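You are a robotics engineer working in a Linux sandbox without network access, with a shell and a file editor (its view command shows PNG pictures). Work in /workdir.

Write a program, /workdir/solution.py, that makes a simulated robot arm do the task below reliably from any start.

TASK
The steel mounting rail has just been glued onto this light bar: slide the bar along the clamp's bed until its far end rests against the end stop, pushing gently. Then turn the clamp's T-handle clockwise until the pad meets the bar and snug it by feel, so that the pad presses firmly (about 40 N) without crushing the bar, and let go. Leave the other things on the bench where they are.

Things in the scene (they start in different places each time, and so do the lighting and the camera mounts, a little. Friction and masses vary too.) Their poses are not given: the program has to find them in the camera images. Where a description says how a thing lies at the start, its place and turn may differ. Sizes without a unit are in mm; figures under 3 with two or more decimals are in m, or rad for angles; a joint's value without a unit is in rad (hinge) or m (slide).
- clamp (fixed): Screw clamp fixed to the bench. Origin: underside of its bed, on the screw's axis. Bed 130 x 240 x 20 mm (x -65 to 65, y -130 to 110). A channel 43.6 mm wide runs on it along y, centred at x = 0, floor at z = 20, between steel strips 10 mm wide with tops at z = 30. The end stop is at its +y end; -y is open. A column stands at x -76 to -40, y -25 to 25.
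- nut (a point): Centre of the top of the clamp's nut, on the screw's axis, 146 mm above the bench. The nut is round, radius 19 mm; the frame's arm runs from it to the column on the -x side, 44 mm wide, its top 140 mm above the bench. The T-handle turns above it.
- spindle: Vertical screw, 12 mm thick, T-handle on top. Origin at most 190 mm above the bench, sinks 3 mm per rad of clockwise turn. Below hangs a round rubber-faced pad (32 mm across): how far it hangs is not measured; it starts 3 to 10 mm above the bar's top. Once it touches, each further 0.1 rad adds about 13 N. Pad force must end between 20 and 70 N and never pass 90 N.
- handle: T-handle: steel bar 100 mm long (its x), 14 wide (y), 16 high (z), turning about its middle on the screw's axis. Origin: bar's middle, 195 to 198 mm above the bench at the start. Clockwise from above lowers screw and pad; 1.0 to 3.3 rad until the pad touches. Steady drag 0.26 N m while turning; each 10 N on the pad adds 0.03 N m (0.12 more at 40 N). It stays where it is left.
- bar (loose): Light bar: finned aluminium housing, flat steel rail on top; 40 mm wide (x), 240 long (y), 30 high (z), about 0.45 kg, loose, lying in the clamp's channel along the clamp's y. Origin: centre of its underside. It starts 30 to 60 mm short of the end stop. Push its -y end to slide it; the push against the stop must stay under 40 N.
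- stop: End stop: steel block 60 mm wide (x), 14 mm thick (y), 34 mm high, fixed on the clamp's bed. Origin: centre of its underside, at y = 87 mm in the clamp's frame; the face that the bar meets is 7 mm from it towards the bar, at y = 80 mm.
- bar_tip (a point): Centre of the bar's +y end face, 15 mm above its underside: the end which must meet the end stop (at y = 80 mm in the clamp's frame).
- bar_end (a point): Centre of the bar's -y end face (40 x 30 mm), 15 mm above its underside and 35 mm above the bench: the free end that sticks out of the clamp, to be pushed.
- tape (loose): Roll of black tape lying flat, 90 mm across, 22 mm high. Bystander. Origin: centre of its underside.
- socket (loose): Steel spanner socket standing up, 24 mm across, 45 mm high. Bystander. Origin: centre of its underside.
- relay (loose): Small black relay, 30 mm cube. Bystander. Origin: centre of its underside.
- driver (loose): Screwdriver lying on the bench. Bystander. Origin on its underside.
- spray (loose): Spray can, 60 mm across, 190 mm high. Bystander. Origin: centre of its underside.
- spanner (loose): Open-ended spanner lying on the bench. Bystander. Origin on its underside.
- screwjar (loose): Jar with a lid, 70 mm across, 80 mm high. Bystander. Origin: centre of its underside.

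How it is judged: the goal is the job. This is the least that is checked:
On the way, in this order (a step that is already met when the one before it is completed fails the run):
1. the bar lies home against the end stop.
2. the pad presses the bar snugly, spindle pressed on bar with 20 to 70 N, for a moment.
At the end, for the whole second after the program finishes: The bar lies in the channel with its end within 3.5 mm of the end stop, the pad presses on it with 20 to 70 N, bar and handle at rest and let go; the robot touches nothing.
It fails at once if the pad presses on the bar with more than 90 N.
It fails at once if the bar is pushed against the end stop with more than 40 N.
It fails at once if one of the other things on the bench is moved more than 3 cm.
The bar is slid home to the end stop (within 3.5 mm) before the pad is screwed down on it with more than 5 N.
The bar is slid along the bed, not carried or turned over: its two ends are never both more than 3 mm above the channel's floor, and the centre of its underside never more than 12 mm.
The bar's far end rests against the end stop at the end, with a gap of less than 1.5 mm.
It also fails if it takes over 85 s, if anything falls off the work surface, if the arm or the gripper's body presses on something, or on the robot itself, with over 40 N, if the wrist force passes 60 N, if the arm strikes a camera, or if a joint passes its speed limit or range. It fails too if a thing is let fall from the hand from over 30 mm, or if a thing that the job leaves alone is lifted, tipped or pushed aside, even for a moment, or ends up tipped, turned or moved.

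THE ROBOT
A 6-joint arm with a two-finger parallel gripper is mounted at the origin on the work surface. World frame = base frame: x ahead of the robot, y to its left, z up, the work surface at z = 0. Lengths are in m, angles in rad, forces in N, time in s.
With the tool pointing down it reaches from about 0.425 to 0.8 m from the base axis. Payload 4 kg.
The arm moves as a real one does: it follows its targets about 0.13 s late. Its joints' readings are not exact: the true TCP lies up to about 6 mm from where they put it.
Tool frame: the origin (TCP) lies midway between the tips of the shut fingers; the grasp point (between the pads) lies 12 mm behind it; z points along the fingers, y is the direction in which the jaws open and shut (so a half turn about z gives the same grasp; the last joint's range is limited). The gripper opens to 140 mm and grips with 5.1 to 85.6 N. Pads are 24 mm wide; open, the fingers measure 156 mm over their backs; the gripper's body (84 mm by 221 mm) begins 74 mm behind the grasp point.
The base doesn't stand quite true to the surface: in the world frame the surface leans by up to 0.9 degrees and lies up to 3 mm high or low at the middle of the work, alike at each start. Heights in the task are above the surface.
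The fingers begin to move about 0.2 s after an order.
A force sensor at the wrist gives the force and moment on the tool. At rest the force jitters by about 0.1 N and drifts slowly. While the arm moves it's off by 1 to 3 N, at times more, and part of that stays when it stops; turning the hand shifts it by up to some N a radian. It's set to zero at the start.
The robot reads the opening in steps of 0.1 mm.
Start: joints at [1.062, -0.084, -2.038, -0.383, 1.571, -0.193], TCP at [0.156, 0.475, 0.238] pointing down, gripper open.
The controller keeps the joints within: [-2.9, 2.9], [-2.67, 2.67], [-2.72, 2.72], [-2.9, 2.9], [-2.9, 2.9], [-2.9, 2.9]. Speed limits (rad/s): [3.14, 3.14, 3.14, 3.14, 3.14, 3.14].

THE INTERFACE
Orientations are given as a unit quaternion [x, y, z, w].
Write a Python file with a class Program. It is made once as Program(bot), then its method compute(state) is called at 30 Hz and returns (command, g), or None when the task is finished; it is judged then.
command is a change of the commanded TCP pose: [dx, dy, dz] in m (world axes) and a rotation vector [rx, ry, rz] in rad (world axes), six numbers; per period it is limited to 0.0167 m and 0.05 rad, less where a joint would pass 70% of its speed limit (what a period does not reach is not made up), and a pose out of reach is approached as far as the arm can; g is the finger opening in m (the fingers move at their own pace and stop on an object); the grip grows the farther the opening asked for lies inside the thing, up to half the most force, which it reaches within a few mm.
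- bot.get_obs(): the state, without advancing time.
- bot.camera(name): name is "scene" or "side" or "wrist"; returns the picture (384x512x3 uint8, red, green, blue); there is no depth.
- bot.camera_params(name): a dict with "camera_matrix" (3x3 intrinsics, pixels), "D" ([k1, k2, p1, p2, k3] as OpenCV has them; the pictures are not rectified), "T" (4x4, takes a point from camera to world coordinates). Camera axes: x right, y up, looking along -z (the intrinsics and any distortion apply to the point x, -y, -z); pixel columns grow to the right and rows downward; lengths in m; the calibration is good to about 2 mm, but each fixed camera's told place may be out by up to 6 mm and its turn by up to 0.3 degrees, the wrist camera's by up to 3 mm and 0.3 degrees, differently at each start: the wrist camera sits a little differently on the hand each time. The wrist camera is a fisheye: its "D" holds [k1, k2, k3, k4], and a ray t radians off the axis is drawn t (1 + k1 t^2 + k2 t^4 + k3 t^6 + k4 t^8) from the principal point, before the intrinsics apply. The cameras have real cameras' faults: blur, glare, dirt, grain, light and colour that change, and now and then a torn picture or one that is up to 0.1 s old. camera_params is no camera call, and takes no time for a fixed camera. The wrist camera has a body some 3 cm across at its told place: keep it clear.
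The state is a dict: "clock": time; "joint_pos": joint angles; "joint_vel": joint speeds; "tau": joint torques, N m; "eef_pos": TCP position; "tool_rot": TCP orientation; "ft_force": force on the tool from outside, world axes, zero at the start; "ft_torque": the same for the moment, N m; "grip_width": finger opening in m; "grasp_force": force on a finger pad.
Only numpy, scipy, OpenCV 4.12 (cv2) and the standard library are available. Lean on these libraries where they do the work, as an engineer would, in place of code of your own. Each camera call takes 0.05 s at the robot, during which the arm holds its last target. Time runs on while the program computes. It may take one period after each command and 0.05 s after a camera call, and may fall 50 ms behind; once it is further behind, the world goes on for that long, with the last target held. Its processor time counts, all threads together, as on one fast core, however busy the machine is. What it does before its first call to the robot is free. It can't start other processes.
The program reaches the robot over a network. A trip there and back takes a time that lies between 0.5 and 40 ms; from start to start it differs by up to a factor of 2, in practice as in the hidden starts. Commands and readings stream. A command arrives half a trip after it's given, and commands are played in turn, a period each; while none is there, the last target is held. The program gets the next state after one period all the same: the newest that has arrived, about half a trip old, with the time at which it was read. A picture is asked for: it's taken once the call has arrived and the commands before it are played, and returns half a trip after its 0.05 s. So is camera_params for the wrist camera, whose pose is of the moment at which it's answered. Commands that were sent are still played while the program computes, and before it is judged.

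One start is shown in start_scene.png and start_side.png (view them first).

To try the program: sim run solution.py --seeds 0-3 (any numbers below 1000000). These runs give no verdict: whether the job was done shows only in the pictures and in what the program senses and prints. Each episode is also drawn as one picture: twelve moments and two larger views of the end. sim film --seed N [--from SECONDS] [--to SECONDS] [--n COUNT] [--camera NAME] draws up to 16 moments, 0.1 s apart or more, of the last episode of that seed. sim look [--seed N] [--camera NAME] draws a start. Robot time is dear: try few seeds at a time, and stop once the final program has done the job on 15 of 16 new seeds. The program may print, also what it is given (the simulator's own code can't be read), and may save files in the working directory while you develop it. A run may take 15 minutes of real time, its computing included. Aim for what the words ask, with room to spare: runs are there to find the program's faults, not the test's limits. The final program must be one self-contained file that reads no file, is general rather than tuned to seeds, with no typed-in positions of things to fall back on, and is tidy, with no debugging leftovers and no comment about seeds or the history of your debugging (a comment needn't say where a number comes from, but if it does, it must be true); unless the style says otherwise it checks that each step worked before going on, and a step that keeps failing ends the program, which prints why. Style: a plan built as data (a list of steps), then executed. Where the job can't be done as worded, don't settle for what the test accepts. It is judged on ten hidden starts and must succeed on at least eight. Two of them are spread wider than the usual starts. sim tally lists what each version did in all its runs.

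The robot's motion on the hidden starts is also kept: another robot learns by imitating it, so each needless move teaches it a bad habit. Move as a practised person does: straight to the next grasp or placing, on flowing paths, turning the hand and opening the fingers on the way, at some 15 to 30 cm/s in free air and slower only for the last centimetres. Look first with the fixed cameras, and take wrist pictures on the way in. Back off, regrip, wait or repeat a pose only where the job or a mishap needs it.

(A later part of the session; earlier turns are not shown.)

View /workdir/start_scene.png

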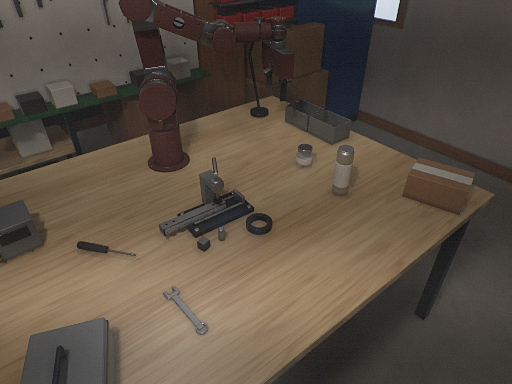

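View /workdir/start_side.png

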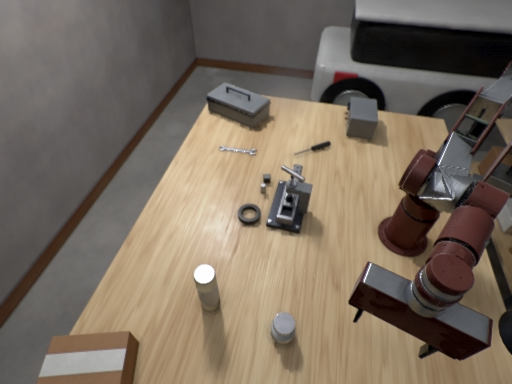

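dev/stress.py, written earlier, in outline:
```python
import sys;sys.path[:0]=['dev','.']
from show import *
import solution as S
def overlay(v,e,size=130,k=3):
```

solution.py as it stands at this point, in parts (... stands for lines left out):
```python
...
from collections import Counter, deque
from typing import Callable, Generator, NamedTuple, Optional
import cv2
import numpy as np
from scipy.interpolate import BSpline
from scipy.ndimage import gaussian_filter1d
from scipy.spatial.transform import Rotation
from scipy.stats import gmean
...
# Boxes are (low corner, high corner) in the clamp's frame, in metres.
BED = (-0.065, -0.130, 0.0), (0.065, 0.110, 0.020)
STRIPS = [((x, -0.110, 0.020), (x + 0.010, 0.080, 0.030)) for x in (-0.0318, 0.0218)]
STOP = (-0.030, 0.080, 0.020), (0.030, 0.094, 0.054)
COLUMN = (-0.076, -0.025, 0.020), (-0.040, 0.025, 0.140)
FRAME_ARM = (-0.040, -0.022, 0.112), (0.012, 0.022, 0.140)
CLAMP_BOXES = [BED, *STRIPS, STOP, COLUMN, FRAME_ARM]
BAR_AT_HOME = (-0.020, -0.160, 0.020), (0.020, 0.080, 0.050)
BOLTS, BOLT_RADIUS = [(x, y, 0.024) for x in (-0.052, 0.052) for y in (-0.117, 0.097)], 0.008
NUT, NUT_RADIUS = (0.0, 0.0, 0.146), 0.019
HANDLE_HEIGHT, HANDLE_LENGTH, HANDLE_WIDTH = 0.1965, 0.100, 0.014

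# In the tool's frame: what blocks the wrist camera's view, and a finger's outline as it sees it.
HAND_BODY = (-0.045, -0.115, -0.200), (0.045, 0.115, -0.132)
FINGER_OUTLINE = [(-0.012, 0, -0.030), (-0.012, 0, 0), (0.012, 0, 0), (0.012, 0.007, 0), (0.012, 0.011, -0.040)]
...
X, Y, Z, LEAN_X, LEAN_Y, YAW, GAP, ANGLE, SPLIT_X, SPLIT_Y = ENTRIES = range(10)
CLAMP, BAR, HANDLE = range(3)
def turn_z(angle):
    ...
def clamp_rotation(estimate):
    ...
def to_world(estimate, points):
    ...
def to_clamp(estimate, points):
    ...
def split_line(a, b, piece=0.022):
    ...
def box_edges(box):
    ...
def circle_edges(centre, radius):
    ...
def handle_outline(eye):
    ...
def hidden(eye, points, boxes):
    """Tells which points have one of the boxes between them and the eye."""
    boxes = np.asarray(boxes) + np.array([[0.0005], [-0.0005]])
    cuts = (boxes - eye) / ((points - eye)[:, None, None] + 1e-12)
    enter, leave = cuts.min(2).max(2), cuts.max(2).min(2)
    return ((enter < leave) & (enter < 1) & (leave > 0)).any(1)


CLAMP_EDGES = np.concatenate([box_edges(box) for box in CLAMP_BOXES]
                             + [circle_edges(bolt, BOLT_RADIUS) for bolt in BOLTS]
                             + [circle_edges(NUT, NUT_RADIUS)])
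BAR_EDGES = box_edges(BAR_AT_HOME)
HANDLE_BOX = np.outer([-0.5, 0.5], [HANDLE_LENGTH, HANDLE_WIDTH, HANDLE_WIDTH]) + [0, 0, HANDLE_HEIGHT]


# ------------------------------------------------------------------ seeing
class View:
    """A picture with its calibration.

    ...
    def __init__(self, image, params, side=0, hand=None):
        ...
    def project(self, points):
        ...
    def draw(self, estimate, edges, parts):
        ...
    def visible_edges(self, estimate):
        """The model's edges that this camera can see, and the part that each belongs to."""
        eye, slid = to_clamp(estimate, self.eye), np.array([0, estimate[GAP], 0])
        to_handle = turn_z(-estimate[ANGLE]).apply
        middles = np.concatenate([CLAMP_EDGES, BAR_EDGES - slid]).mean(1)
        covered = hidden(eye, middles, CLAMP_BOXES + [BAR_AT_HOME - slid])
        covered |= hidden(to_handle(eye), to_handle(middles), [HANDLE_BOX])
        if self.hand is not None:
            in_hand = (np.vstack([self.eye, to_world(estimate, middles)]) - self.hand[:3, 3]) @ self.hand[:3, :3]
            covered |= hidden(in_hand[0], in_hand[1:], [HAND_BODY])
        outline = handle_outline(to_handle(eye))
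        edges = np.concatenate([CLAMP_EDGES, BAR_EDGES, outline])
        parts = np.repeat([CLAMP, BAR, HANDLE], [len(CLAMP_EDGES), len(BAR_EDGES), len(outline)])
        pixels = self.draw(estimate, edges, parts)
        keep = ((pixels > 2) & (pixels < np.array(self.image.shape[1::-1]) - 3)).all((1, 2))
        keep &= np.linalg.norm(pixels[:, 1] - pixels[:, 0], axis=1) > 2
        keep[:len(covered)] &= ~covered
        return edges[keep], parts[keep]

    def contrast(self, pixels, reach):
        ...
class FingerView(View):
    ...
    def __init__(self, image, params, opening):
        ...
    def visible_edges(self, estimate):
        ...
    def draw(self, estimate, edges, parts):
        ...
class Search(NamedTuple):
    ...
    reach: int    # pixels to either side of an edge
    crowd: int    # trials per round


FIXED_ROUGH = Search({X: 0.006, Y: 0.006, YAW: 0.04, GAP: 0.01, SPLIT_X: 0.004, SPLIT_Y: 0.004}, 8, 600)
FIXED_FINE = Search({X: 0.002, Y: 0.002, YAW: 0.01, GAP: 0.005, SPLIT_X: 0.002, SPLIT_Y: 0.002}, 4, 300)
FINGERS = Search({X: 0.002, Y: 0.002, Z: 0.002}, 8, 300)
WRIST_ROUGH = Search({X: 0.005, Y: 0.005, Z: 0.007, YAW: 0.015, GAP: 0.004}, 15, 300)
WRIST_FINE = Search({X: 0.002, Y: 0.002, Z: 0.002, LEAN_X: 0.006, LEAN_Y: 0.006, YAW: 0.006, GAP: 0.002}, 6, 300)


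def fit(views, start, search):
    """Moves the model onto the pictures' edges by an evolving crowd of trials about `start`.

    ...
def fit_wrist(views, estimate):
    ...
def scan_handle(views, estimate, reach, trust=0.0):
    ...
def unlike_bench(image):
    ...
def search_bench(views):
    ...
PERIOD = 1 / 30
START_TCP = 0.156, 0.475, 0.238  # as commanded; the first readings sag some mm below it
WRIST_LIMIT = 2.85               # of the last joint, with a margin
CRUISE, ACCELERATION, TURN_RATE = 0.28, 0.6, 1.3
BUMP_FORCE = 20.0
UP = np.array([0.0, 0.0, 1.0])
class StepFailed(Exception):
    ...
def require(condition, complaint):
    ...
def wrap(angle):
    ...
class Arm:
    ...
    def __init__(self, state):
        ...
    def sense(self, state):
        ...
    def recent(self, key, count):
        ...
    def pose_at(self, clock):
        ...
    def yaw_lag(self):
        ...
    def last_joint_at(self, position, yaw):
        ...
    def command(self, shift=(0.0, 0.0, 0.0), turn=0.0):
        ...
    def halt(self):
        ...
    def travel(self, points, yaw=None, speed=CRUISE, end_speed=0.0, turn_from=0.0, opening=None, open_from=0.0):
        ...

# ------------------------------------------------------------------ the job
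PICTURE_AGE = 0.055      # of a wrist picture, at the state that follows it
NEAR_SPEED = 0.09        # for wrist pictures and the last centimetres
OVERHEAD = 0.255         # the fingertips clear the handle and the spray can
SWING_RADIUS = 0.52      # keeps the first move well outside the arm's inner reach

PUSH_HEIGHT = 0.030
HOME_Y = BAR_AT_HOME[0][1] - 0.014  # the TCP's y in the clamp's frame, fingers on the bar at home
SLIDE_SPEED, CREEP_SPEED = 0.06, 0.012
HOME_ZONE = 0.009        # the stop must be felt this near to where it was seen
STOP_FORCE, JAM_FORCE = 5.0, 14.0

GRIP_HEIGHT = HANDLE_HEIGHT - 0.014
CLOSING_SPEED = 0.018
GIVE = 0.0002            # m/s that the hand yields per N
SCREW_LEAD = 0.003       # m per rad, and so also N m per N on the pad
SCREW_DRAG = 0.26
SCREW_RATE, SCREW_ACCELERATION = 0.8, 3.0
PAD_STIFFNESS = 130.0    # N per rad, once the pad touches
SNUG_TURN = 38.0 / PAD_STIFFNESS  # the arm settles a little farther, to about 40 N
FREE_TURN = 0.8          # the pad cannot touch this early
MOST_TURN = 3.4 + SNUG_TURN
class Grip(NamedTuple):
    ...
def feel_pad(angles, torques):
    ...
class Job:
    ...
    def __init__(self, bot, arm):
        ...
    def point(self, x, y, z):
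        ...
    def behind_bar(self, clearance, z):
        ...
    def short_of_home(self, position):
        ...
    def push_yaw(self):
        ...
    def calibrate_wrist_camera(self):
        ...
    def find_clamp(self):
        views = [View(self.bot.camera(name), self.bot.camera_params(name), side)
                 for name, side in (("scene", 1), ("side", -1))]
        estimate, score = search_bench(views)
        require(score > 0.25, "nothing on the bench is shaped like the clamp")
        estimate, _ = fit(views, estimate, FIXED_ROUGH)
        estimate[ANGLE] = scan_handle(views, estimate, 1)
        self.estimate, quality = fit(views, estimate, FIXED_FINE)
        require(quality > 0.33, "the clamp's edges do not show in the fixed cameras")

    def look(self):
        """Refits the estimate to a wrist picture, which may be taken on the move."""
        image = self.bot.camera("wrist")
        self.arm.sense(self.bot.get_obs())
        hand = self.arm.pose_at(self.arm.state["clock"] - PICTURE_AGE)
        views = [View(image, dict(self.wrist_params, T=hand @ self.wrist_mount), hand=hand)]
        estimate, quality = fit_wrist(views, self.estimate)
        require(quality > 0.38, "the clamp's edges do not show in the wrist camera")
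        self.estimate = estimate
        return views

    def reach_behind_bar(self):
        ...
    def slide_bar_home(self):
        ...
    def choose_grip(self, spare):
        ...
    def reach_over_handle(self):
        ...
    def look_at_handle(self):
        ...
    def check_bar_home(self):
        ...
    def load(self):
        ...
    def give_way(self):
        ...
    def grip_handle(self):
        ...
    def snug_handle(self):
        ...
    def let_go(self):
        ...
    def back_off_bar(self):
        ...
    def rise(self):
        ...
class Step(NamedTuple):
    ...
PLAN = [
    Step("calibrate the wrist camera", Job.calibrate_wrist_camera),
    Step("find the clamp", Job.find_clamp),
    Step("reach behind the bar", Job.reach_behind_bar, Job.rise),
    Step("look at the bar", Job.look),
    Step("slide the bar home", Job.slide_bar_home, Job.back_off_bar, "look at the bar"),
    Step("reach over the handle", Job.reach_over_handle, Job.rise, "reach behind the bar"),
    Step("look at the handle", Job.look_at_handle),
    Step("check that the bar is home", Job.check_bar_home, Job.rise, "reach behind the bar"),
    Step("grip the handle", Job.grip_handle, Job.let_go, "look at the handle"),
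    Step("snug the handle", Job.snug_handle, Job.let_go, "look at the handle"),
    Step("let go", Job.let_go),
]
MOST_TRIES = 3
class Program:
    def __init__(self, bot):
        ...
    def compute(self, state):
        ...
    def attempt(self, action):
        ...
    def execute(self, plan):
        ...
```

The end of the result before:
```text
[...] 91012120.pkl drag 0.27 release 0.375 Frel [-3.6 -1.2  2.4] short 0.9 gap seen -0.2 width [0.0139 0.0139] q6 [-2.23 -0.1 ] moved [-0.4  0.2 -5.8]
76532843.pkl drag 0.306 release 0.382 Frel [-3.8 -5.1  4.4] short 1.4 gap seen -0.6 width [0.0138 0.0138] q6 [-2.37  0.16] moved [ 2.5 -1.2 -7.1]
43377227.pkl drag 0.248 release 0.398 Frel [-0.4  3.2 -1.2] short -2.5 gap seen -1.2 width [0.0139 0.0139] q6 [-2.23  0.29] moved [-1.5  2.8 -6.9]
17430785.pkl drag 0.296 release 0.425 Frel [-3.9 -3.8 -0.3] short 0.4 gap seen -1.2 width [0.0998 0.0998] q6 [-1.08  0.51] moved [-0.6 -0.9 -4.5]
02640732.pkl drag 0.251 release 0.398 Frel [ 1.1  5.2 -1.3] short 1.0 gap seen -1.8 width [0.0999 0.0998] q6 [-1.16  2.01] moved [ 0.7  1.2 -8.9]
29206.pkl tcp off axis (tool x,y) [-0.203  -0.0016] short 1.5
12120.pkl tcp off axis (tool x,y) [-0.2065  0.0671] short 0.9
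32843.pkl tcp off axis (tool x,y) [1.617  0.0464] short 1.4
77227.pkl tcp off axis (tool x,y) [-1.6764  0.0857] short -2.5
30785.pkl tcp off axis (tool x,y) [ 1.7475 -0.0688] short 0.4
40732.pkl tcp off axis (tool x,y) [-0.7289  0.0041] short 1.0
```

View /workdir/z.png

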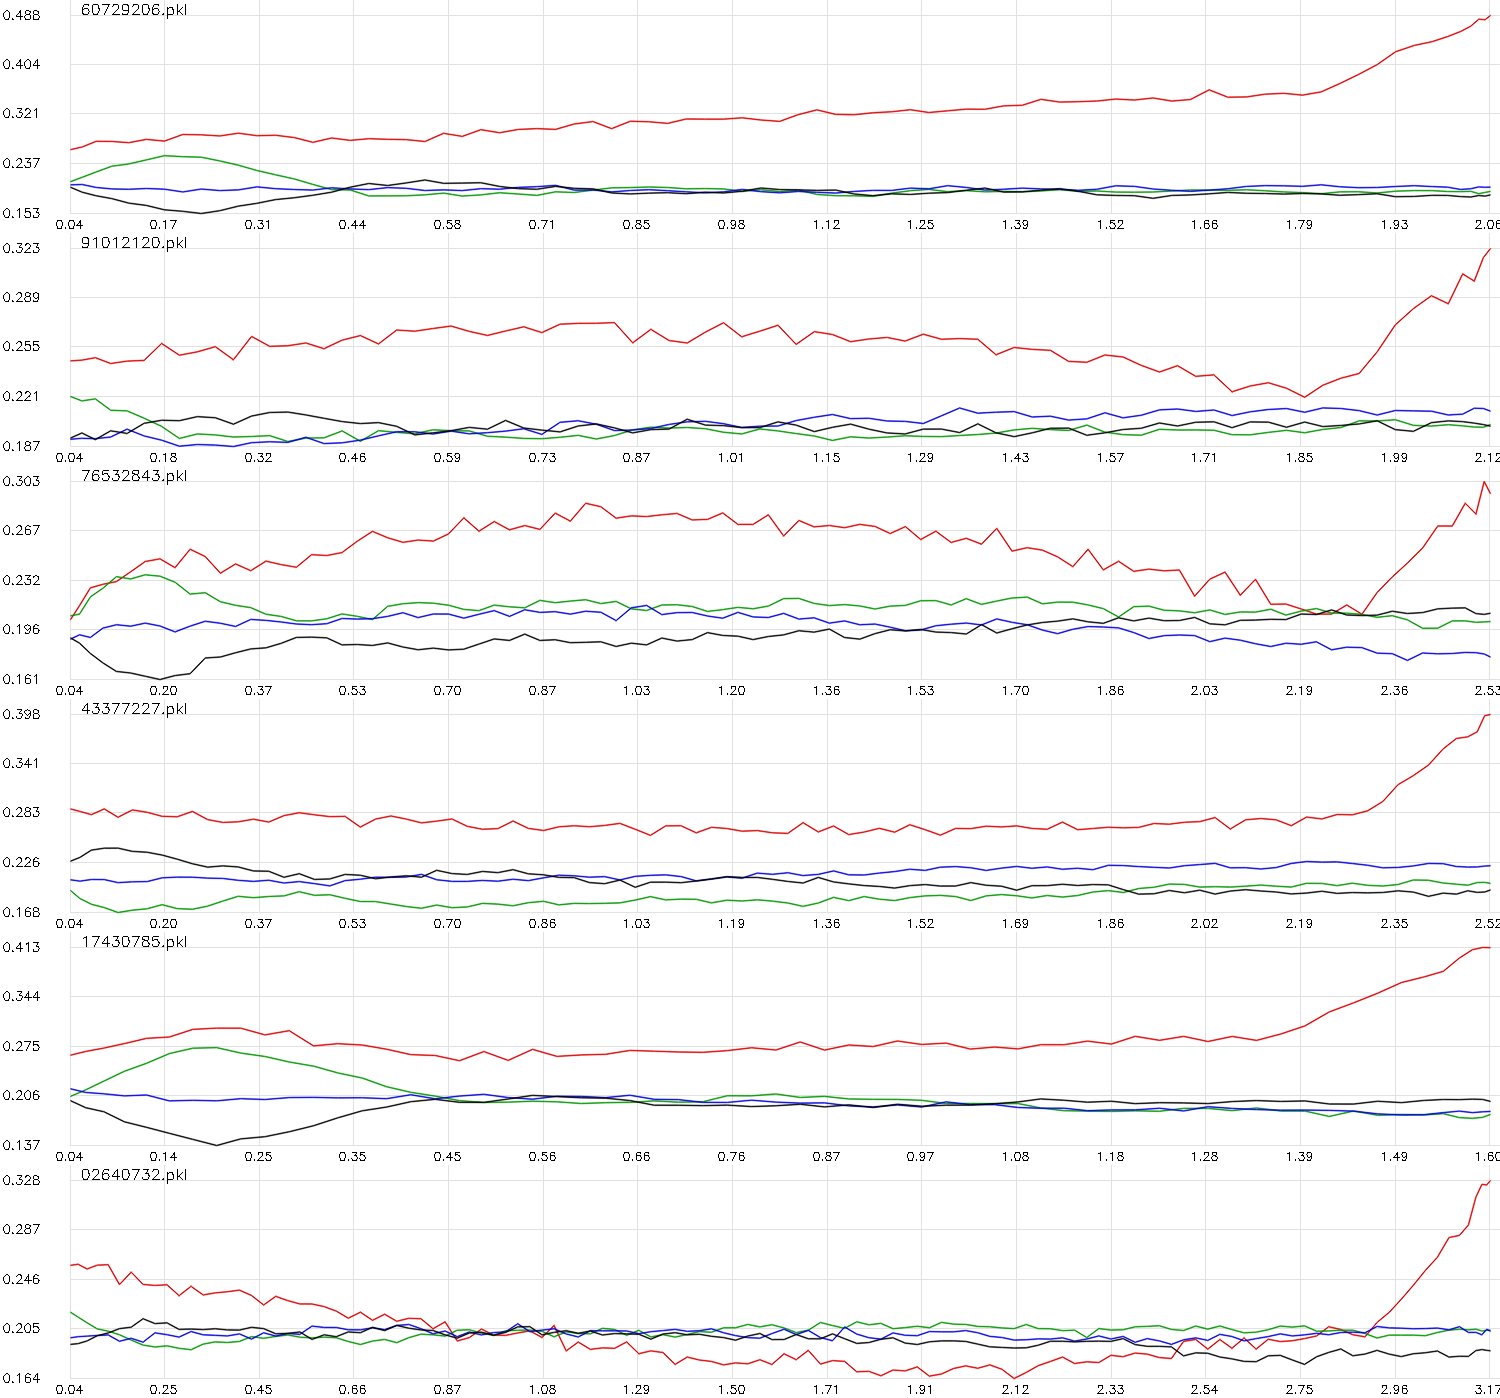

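```bash
cd /workdir; export OPENBLAS_NUM_THREADS=1; cat > dev/ov.py <<'E'
import sys;sys.path[:0]=['dev','.']
from stress import *
O=[]
def boxpts(b,n=9): return np.stack(np.meshgrid(*[np.linspace(l,h,n) for l,h in zip(*b)]),-1).reshape(-1,3)
def dist(P,b): return np.linalg.norm(np.maximum(np.maximum(np.array(b[0])-P,P-np.array(b[1])),0),axis=1).min()
for f in sorted(glob.glob('data/run_*'))[int(sys.argv[1]):]:
    D,fits=load(f)
    for k in(3,len(fits)-1):
        v=mk(fits[k][0][0]);e=fits[k][2].copy()
        if k>3:e[ANGLE]=D['est'][np.flatnonzero(D['name']=='grip the handle')[1]][ANGLE]
        O.append(overlay(v,e,240,1.35))
    e=fits[3][2];out={}
    hb=((-.05,-.05,.188),(.05,.05,.206))
    for i in range(len(D['clock'])):
        n=D['name'][i];Rr=Rotation.from_quat(D['tool_rot'][i]);w=D['grip_width'][i]/2+.012
        W=lambda b:to_clamp(e,Rr.apply(boxpts(b))+D['eef_pos'][i])
        body=W(((-.042,-.111,-.2),(.042,.111,-.086)));cam=W(((.055,-.02,-.2),(.085,.012,-.167)));fg=W(((-.012,-w,-.086),(.012,w,0)))
        def upd(k,v): out[k]=min(out.get(k,9),v)
        upd('body',min(dist(p,b) for p in(body,cam) for b in(COLUMN,FRAME_ARM,hb)))
        if n.startswith('reach'): upd('fing-handle '+n[6:10],min(dist(fg,b) for b in(COLUMN,hb)))
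        if n=='reach behind the bar' or(n=='slide the bar home' and fg[:,2].min()>.04): upd('fing-bar',dist(fg,np.array(BAR_AT_HOME)-[0,e[GAP],0]))
        upd('r',np.hypot(*D['eef_pos'][i,:2]))
    print(f[-9:],{k:round(v*1e3) for k,v in out.items()},'dxyz fixed->wrist',((fits[3][2]-fits[1][2])[:3]*1e3).round(1),'P1->P2',((fits[-1][2]-fits[3][2])[:3]*1e3).round(1))
O+=[O[0]*0]*(-len(O)%6)
cv2.imwrite('z.png',np.vstack([np.hstack(O[i:i+6]) for i in range(0,len(O),6)]))
E
python3 dev/ov.py -12
```

View /workdir/z.png

```text
06194.pkl {'body': 38, 'fing-handle behi': 41, 'fing-bar': 19, 'r': 458, 'fing-handle over': 44} dxyz fixed->wrist [0.6 0.5 0.2] P1->P2 [-2.7 -3.8 -1.4]
00538.pkl {'body': 39, 'fing-handle behi': 44, 'fing-bar': 18, 'r': 448, 'fing-handle over': 44} dxyz fixed->wrist [-0.9 -2.3 -2.1] P1->P2 [-0.9 -4.1  0.4]
07711.pkl {'body': 37, 'fing-handle behi': 49, 'fing-bar': 21, 'r': 468, 'fing-handle over': 44} dxyz fixed->wrist [-7.4 10.3 -5.2] P1->P2 [-0.8 -3.5  0.9]
39340.pkl {'body': 41, 'fing-handle behi': 49, 'fing-bar': 20, 'r': 467, 'fing-handle over': 37} dxyz fixed->wrist [ 1.4  6.8 -5.4] P1->P2 [-4.8 -3.8 -1.2]
06638.pkl {'body': 39, 'fing-handle behi': 41, 'fing-bar': 18, 'r': 461, 'fing-handle over': 40} dxyz fixed->wrist [ 1.6 -5.4 -0.9] P1->P2 [-0.3 -3.6  0.3]
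35431.pkl {'body': 36, 'fing-handle behi': 43, 'fing-bar': 17, 'r': 473, 'fing-handle over': 42} dxyz fixed->wrist [-3.5 -9.5 -1.6] P1->P2 [-0.4 -5.2 -3.7]
29206.pkl {'body': 40, 'fing-handle behi': 43, 'fing-bar': 20, 'r': 461, 'fing-handle over': 40} dxyz fixed->wrist [-0.5 -4.6 -2.7] P1->P2 [ 0.1 -3.4 -0.2]
12120.pkl {'body': 38, 'fing-handle behi': 42, 'fing-bar': 22, 'r': 472, 'fing-handle over': 41} dxyz fixed->wrist [-0.7  4.2 -0.1] P1->P2 [-1.8 -2.8 -3. ]
32843.pkl {'body': 40, 'fing-handle behi': 50, 'fing-bar': 22, 'r': 467, 'fing-handle over': 38} dxyz fixed->wrist [ 1.   4.6 -6.3] P1->P2 [-2.6 -3.7 -2.4]
77227.pkl {'body': 35, 'fing-handle behi': 34, 'fing-bar': 26, 'r': 456, 'fing-handle over': 42} dxyz fixed->wrist [-8.2  3.5  8.5] P1->P2 [ 0.7 -1.4 -9.5]
30785.pkl {'body': 39, 'fing-handle behi': 44, 'fing-bar': 22, 'r': 454, 'fing-handle over': 37} dxyz fixed->wrist [-1.7  1.6 -3.5] P1->P2 [-0.2 -2.3  0.3]
40732.pkl {'body': 39, 'fing-handle behi': 48, 'fing-bar': 21, 'r': 471, 'fing-handle over': 43} dxyz fixed->wrist [-0.5  1.4 -5.2] P1->P2 [-1.4 -4.1  2.6]
```

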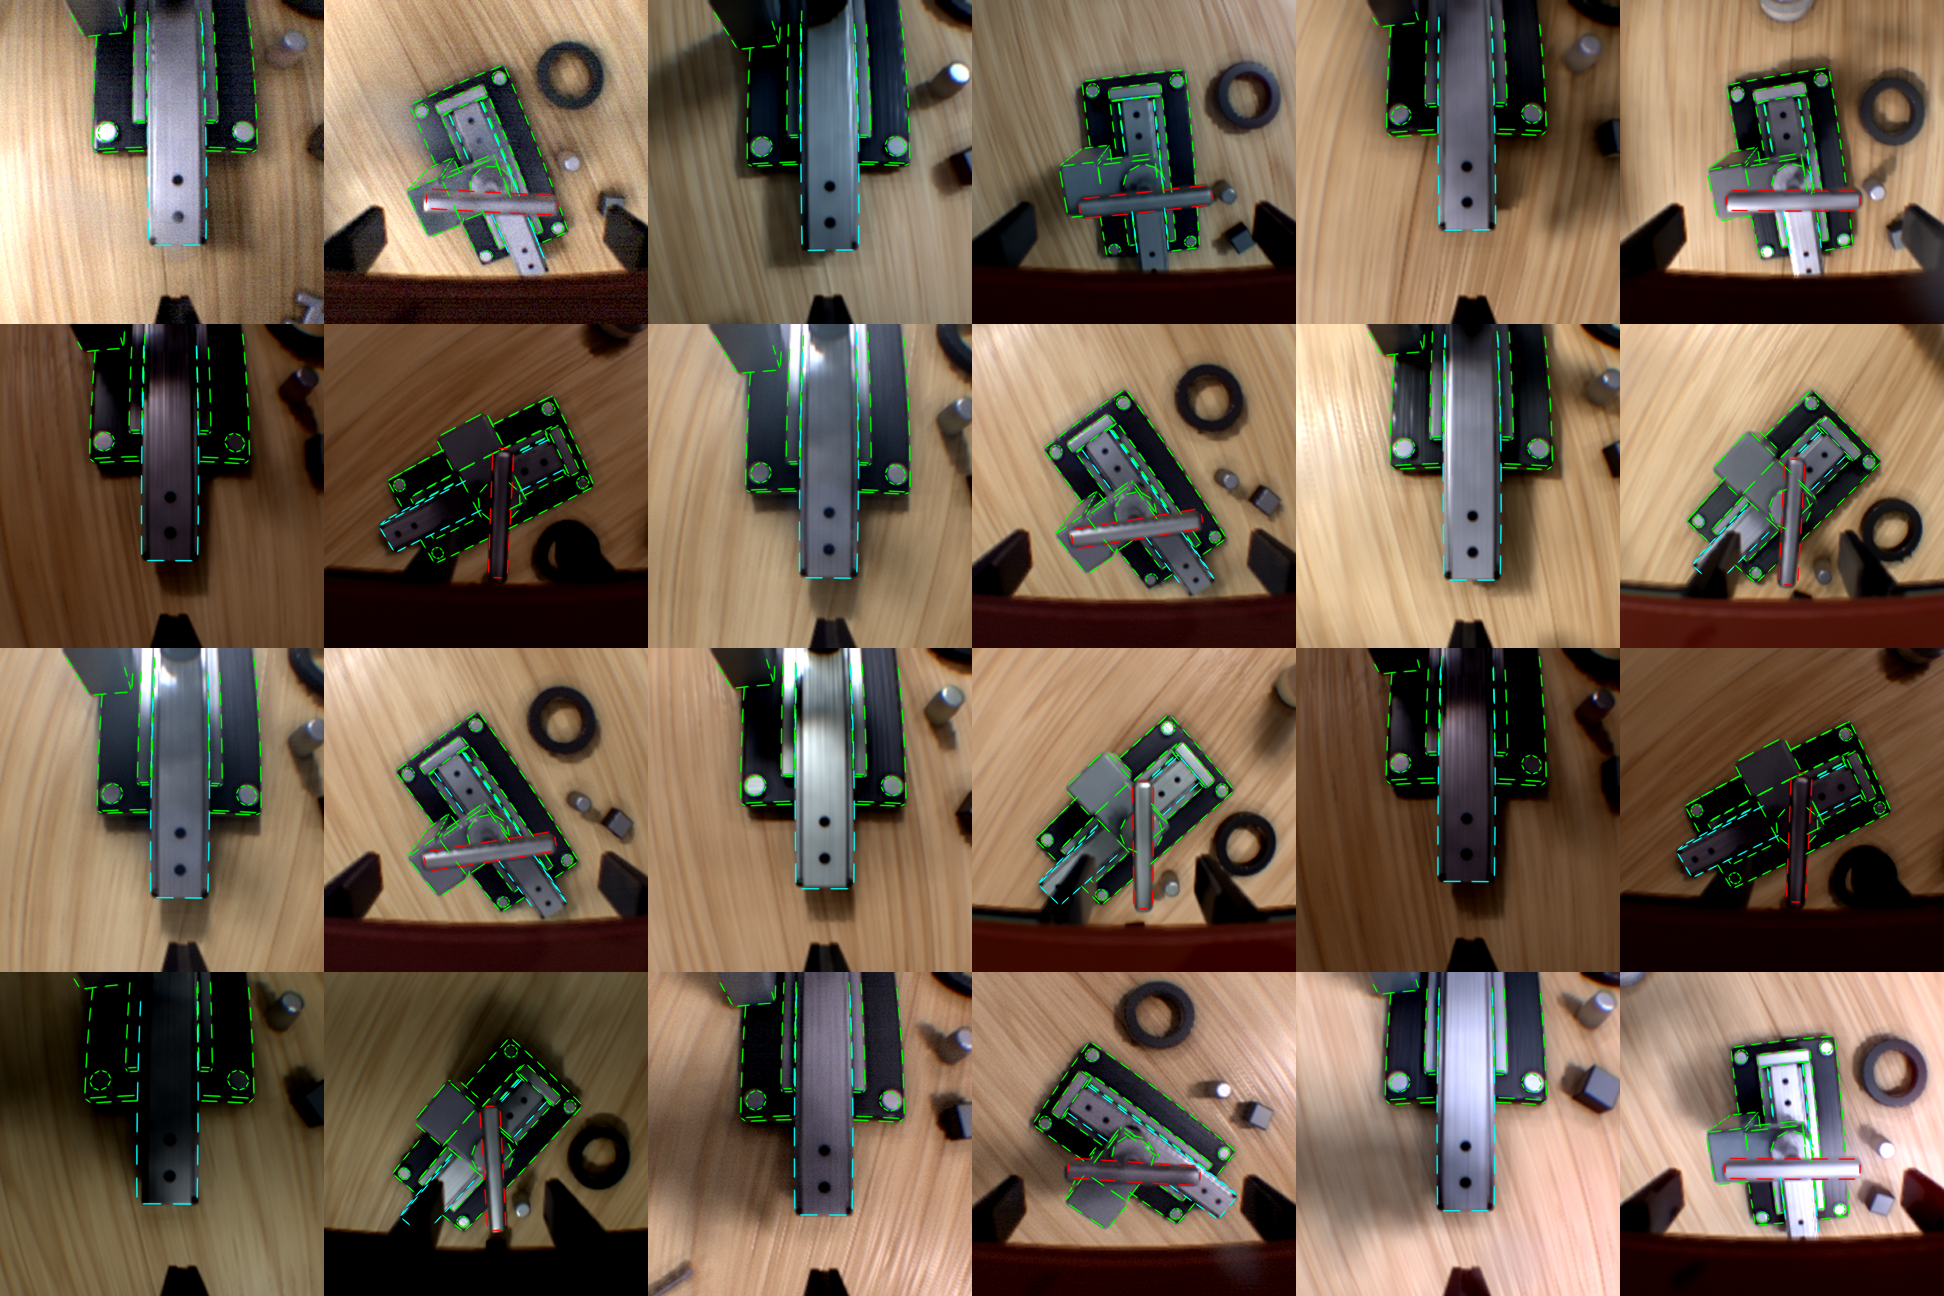

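```bash
cd /workdir; export OPENBLAS_NUM_THREADS=1; cat > dev/dark.py <<'E'
import sys;sys.path[:0]=['dev','.']
from stress import *
import solution as S
F=sorted(glob.glob('data/run_*'))
D,fits=load(F[-3]);im=fits[3][0][0][0]
a=cv2.resize((255*np.clip(im[:240,140:380,::-1]/60,0,1)**.6).astype(np.uint8),None,fx=3,fy=3)
v=mk(fits[3][0][0]);print(im.mean())
O=[a]
for off in(.25,.1,.04):
  v.level=cv2.GaussianBlur(np.log(im+np.float32(1+off*im.mean())),(0,0),.6)
  for sz in(.007,.004):
    S.WRIST_ROUGH.spread[Z]=sz
    e,q=fit_wrist([v],fits[1][2]);print(off,sz,((e-fits[1][2])[:3]*1e3).round(1),e[GAP].round(4),q.round(2))
print('P2',((fits[-1][2]-fits[1][2])[:3]*1e3).round(1))
v.image=(255*np.clip(im/60,0,1)**.6).astype(np.uint8);O.append(overlay(v,e,240,3))
cv2.imwrite('z.png',np.hstack(O))
E
python3 dev/dark.py
```

View /workdir/z.png

```text
41.88621520996094
0.25 0.007 [-8.1  3.2  8.6] 0.0503 0.51
0.25 0.004 [-8.1  3.4  7.5] 0.0505 0.5
0.1 0.007 [-8.   3.7  9. ] 0.0498 0.5
0.1 0.004 [-7.9  3.8  8.1] 0.0503 0.49
0.04 0.007 [-8.   3.5  9.7] 0.0495 0.5
0.04 0.004 [-7.9  4.3  7.7] 0.0503 0.51
P2 [-7.5  2.1 -1. ]
```

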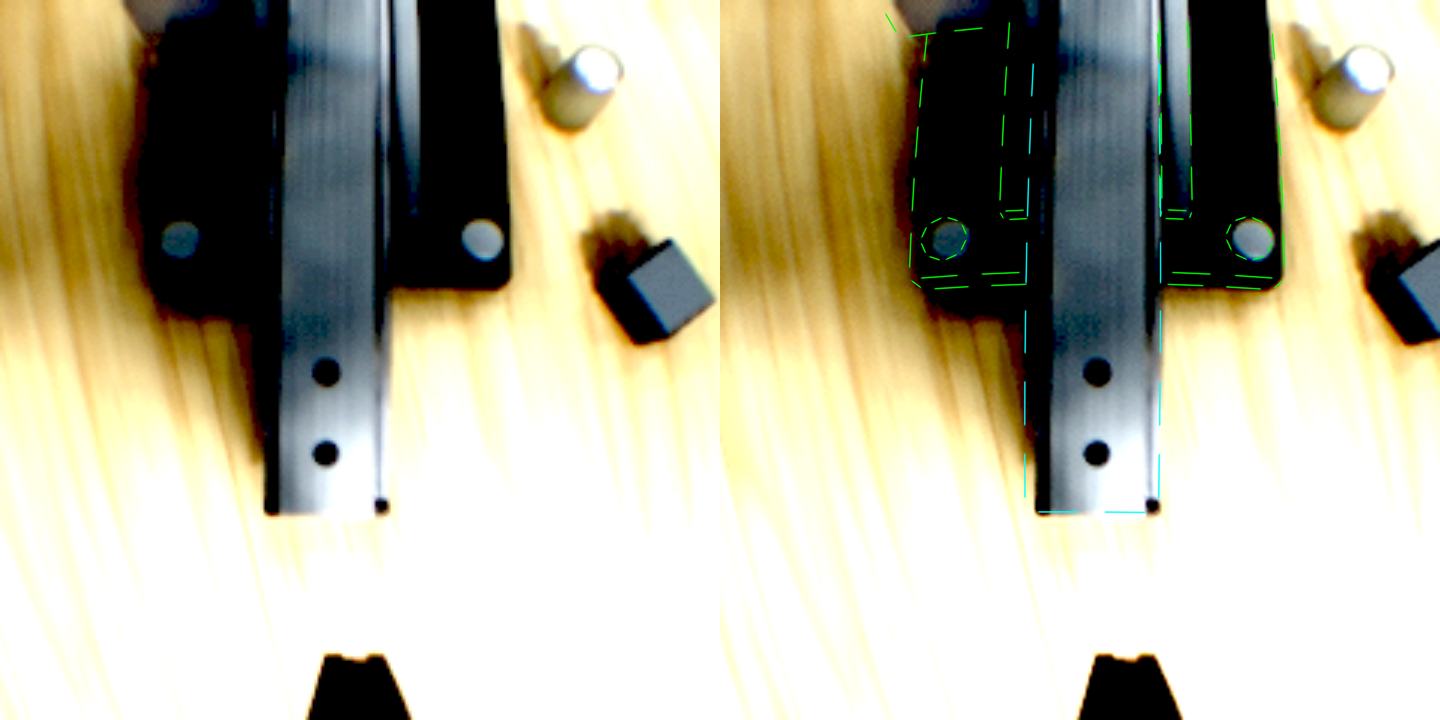

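```bash
cd /workdir; export OPENBLAS_NUM_THREADS=1; cat > dev/ortho.py <<'E'
import sys;sys.path[:0]=['dev','.']
from stress import *
acc=[0,0]
for f in sorted(glob.glob('data/run_*')):
    D,fits=load(f)
    for j,k in enumerate((3,len(fits)-1)):
        if j==0 and f.endswith('77227.pkl'): continue
        v=mk(fits[k][0][0]);e=fits[k][2]
        g=np.stack(np.meshgrid(np.arange(-.17,.1,.00025)-(e[GAP] if j==0 else 0),np.arange(-.035,.035,.00025),.05),-1)[:,:,0][...,[1,0,2]]
        px=v.project(to_world(e,g.reshape(-1,3)).reshape(g.shape)).astype(np.float32)
        acc[j]=acc[j]+cv2.remap(v.image[...,::-1].astype(np.float32),px,None,cv2.INTER_CUBIC)/v.image.mean()
O=[]
for a in acc:
    a=np.clip(a/np.percentile(a,98)*255,0,255).astype(np.uint8);a=np.pad(a,((25,0),(0,0),(0,0)))
    for y in range(-170,100,10): cv2.line(a,((y+170)*4,15),((y+170)*4,32),(0,255,0));cv2.putText(a,str(y),((y+170)*4-12,11),0,.33,(0,255,0))
    for x in range(-30,35,5): cv2.line(a,(0,25+(x+35)*4),(25 if x%10 else 45,25+(x+35)*4),(0,0,255))
    O.append(a)
cv2.imwrite('z.png',cv2.resize(np.vstack(O),None,fx=1.6,fy=1.6))
E
python3 dev/ortho.py
```

View /workdir/z.png

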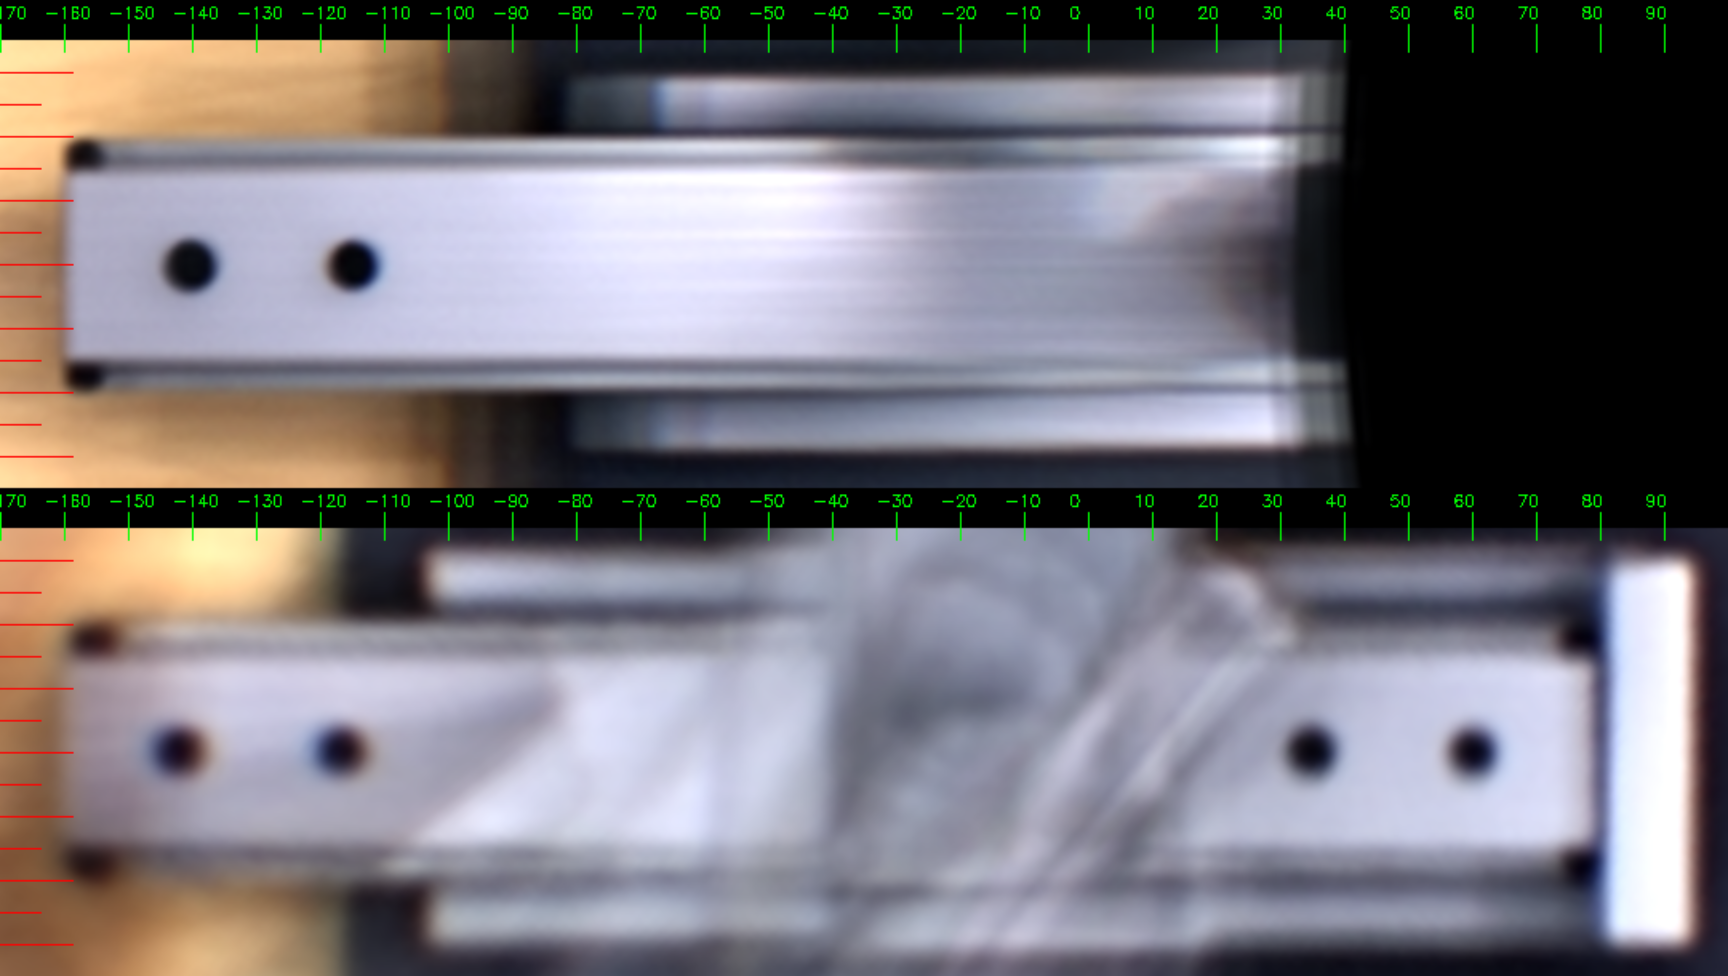

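```bash
cd /workdir; export OPENBLAS_NUM_THREADS=1; python3 - <<'E'
s=open('solution.py').read()
def rep(a,b):
    global s
    assert s.count(a)==1,(s.count(a),a)
    s=s.replace(a,b)
rep("BAR_AT_HOME = (-0.020, -0.160, 0.020), (0.020, 0.080, 0.050)\n","""HOUSING = (-0.020, -0.160, 0.020), (0.020, 0.080, 0.047)  # the bar, when it is home
RAIL = (-0.015, -0.160, 0.047), (0.015, 0.080, 0.050)
HOLES, HOLE_RADIUS = [(0.0, y, 0.050) for y in (-0.140, -0.115, 0.035, 0.060)], 0.004
""")
rep("BAR_EDGES = box_edges(BAR_AT_HOME)\n","""RAIL_TOP = np.array([edge for edge in box_edges(RAIL) if edge[:, 2].min() > RAIL[0][2]])
BAR_EDGES = np.concatenate([box_edges(HOUSING), RAIL_TOP] + [circle_edges(hole, HOLE_RADIUS) for hole in HOLES])
""")
rep("[BAR_AT_HOME - slid]","[HOUSING - slid, RAIL - slid]")
rep("HOME_Y = BAR_AT_HOME[0][1]","HOME_Y = HOUSING[0][1]")
rep("Z: 0.007, YAW: 0.015","Z: 0.004, YAW: 0.015")
rep("PUSH_HEIGHT = 0.030","PUSH_HEIGHT = 0.028")
rep("quality > 0.38","quality > 0.33")
rep('quality > 0.33, "the clamp\'s edges do not show in the fixed','quality > 0.28, "the clamp\'s edges do not show in the fixed')
open('solution.py','w').write(s)
E
sed -i 's/BAR_AT_HOME/((-.02,-.16,.02),(.02,.08,.05))/' dev/ov.py
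cat > dev/re.py.txt <<'E'
E
rm dev/re.py.txt; cat > dev/refit.py <<'E'
import sys;sys.path[:0]=['dev','.']
from stress import *
import time
rng=np.random.default_rng(0)
def crush(v):
    im=v.image.astype(np.float32);m=im.mean();im=(im-.3*m)*45/m+rng.normal(size=im.shape)*2.5
    return View(cv2.GaussianBlur(np.clip(im,0,255),(0,0),.8).astype(np.uint8),v.params,v.side,v.hand)
for f in sorted(glob.glob('data/run_*')):
    D,fits=load(f);out=[]
    for deg in(lambda v:v,crush):
        vs=[deg(mk(a)) for a in fits[1][0]]
        e,s=search_bench(vs);e,_=fit(vs,e,FIXED_ROUGH);e[ANGLE]=scan_handle(vs,e,1);e0,q0=fit(vs,e,FIXED_FINE)
        t=time.time();e1,q1=fit_wrist([deg(mk(fits[3][0][0]))],e0);e=e1.copy();e[GAP]=0;t=time.time()
        v=[deg(mk(fits[-1][0][0]))];e2,q2=fit_wrist(v,e);a=scan_handle(v,e2,2,.1);t=time.time()-t
        ta=D['est'][np.flatnonzero(D['name']=='grip the handle')[1]][ANGLE]
        out.append('s%.2f q %.2f %.2f %.2f d0 %4.1f d1 %4.1f z %5.1f d2 %3.1f gap %4.1f ang %5.2f %5.2f'%(s,q0,q1,q2,1e3*np.linalg.norm(e0[:2]-fits[1][2][:2]),1e3*np.linalg.norm((e1-fits[3][2])[:2]),e1[Z]*1e3,1e3*np.linalg.norm((to_world(e2,[0,0,.2])-to_world(fits[-1][2],[0,0,.2]))[:2]),e2[GAP]*1e3,e0[ANGLE]-ta,a-ta))
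    print(f[-9:-4],' | '.join(out),round(t,3))
E
python3 dev/refit.py
```

```text
91215 s0.56 q 0.53 0.66 0.64 d0  0.3 d1  0.4 z  -1.8 d2 1.2 gap -1.2 ang -0.11  0.00 | s0.55 q 0.48 0.68 0.66 d0  1.7 d1  0.4 z  -1.7 d2 2.4 gap -1.6 ang -0.11  0.00 0.094
93849 s0.59 q 0.50 0.72 0.59 d0  1.8 d1  0.2 z  -0.7 d2 2.0 gap -1.2 ang  0.00  0.06 | s0.56 q 0.43 0.59 0.48 d0  1.8 d1  0.5 z   1.7 d2 2.1 gap -0.0 ang -0.06  0.00 0.071
80834 s0.46 q 0.53 0.76 0.60 d0  0.4 d1  0.2 z  -8.9 d2 1.1 gap -0.0 ang  0.06  0.06 | s0.45 q 0.51 0.76 0.61 d0  0.4 d1  0.4 z  -8.3 d2 0.6 gap -0.9 ang  0.06  0.00 0.078
56728 s0.51 q 0.52 0.72 0.50 d0  0.7 d1  0.4 z  -1.5 d2 1.5 gap -2.7 ang -0.06  0.00 | s0.51 q 0.52 0.58 0.37 d0  0.9 d1  0.7 z  -0.7 d2 1.3 gap -1.2 ang -0.06  0.00 0.074
35542 s0.48 q 0.53 0.73 0.63 d0  0.2 d1  0.1 z  -3.1 d2 0.9 gap  0.1 ang  0.00  0.00 | s0.53 q 0.47 0.65 0.60 d0  0.4 d1  0.2 z  -3.1 d2 0.8 gap -1.4 ang  0.06  0.00 0.072
06194 s0.58 q 0.50 0.66 0.55 d0  0.3 d1  0.1 z  -0.1 d2 0.7 gap -0.3 ang  0.06  0.00 | s0.56 q 0.49 0.67 0.54 d0  1.0 d1  0.3 z   1.1 d2 1.0 gap -0.3 ang  0.06  0.06 0.077
00538 s0.60 q 0.44 0.72 0.64 d0  2.8 d1  0.1 z  -3.2 d2 1.1 gap -0.5 ang -0.11 -0.06 | s0.57 q 0.42 0.59 0.61 d0  2.8 d1  0.5 z  -1.2 d2 1.2 gap -0.8 ang -0.11  0.00 0.077
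07711 s0.58 q 0.45 0.78 0.63 d0  0.1 d1  0.1 z  -5.8 d2 0.5 gap -0.5 ang  0.00  0.00 | s0.57 q 0.41 0.78 0.60 d0  0.6 d1  0.6 z  -5.0 d2 2.2 gap -0.6 ang  0.06  0.00 0.074
39340 s0.55 q 0.50 0.72 0.64 d0  0.7 d1  0.2 z  -5.8 d2 0.2 gap -0.3 ang  0.06  0.00 | s0.55 q 0.42 0.71 0.61 d0  0.9 d1  0.4 z  -5.1 d2 0.1 gap -0.1 ang  0.11  0.00 0.076
06638 s0.50 q 0.53 0.75 0.64 d0  0.4 d1  0.2 z  -1.4 d2 0.6 gap -0.3 ang -0.17 -0.06 | s0.50 q 0.44 0.74 0.65 d0  2.3 d1  0.1 z  -1.8 d2 0.8 gap -0.7 ang -0.11  0.00 0.099
35431 s0.60 q 0.56 0.70 0.65 d0  0.8 d1  0.2 z  -2.6 d2 0.6 gap -0.7 ang  0.06  0.00 | s0.59 q 0.54 0.69 0.63 d0  0.3 d1  0.3 z  -1.9 d2 1.2 gap  0.3 ang  0.11  0.00 0.084
29206 s0.50 q 0.53 0.73 0.65 d0  1.1 d1  0.2 z  -2.2 d2 0.5 gap -0.2 ang -0.17 -0.06 | s0.50 q 0.46 0.73 0.66 d0  1.8 d1  0.3 z  -2.4 d2 0.9 gap -0.8 ang -0.11 -0.06 0.086
12120 s0.56 q 0.51 0.74 0.67 d0  0.5 d1  0.4 z  -0.9 d2 0.4 gap -0.0 ang  0.00  0.00 | s0.54 q 0.46 0.74 0.68 d0  0.2 d1  0.1 z  -0.6 d2 1.1 gap -1.1 ang  0.00  0.00 0.072
32843 s0.55 q 0.51 0.73 0.61 d0  0.2 d1  0.7 z  -6.2 d2 2.4 gap  1.5 ang  0.06  0.00 | s0.55 q 0.45 0.72 0.63 d0  1.8 d1  0.6 z  -6.7 d2 1.2 gap -1.2 ang -0.06  0.00 0.072
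77227 s0.57 q 0.44 0.52 0.60 d0  0.7 d1  3.4 z  -4.0 d2 0.8 gap -0.7 ang  0.00  0.00 | s0.54 q 0.39 0.43 0.53 d0  1.1 d1  2.5 z  -2.2 d2 0.8 gap -0.3 ang  0.00  0.06 0.071
30785 s0.51 q 0.49 0.79 0.69 d0  0.7 d1  0.1 z  -3.0 d2 0.3 gap -0.8 ang  0.00  0.00 | s0.49 q 0.44 0.66 0.63 d0  0.9 d1  0.2 z  -1.4 d2 1.0 gap -0.3 ang  0.11  0.00 0.073
40732 s0.56 q 0.45 0.79 0.59 d0  0.4 d1  0.4 z  -4.1 d2 0.3 gap  0.2 ang  0.00  0.00 | s0.55 q 0.40 0.80 0.60 d0  0.7 d1  0.2 z  -5.2 d2 1.0 gap  1.1 ang  0.06  0.06 0.072
```

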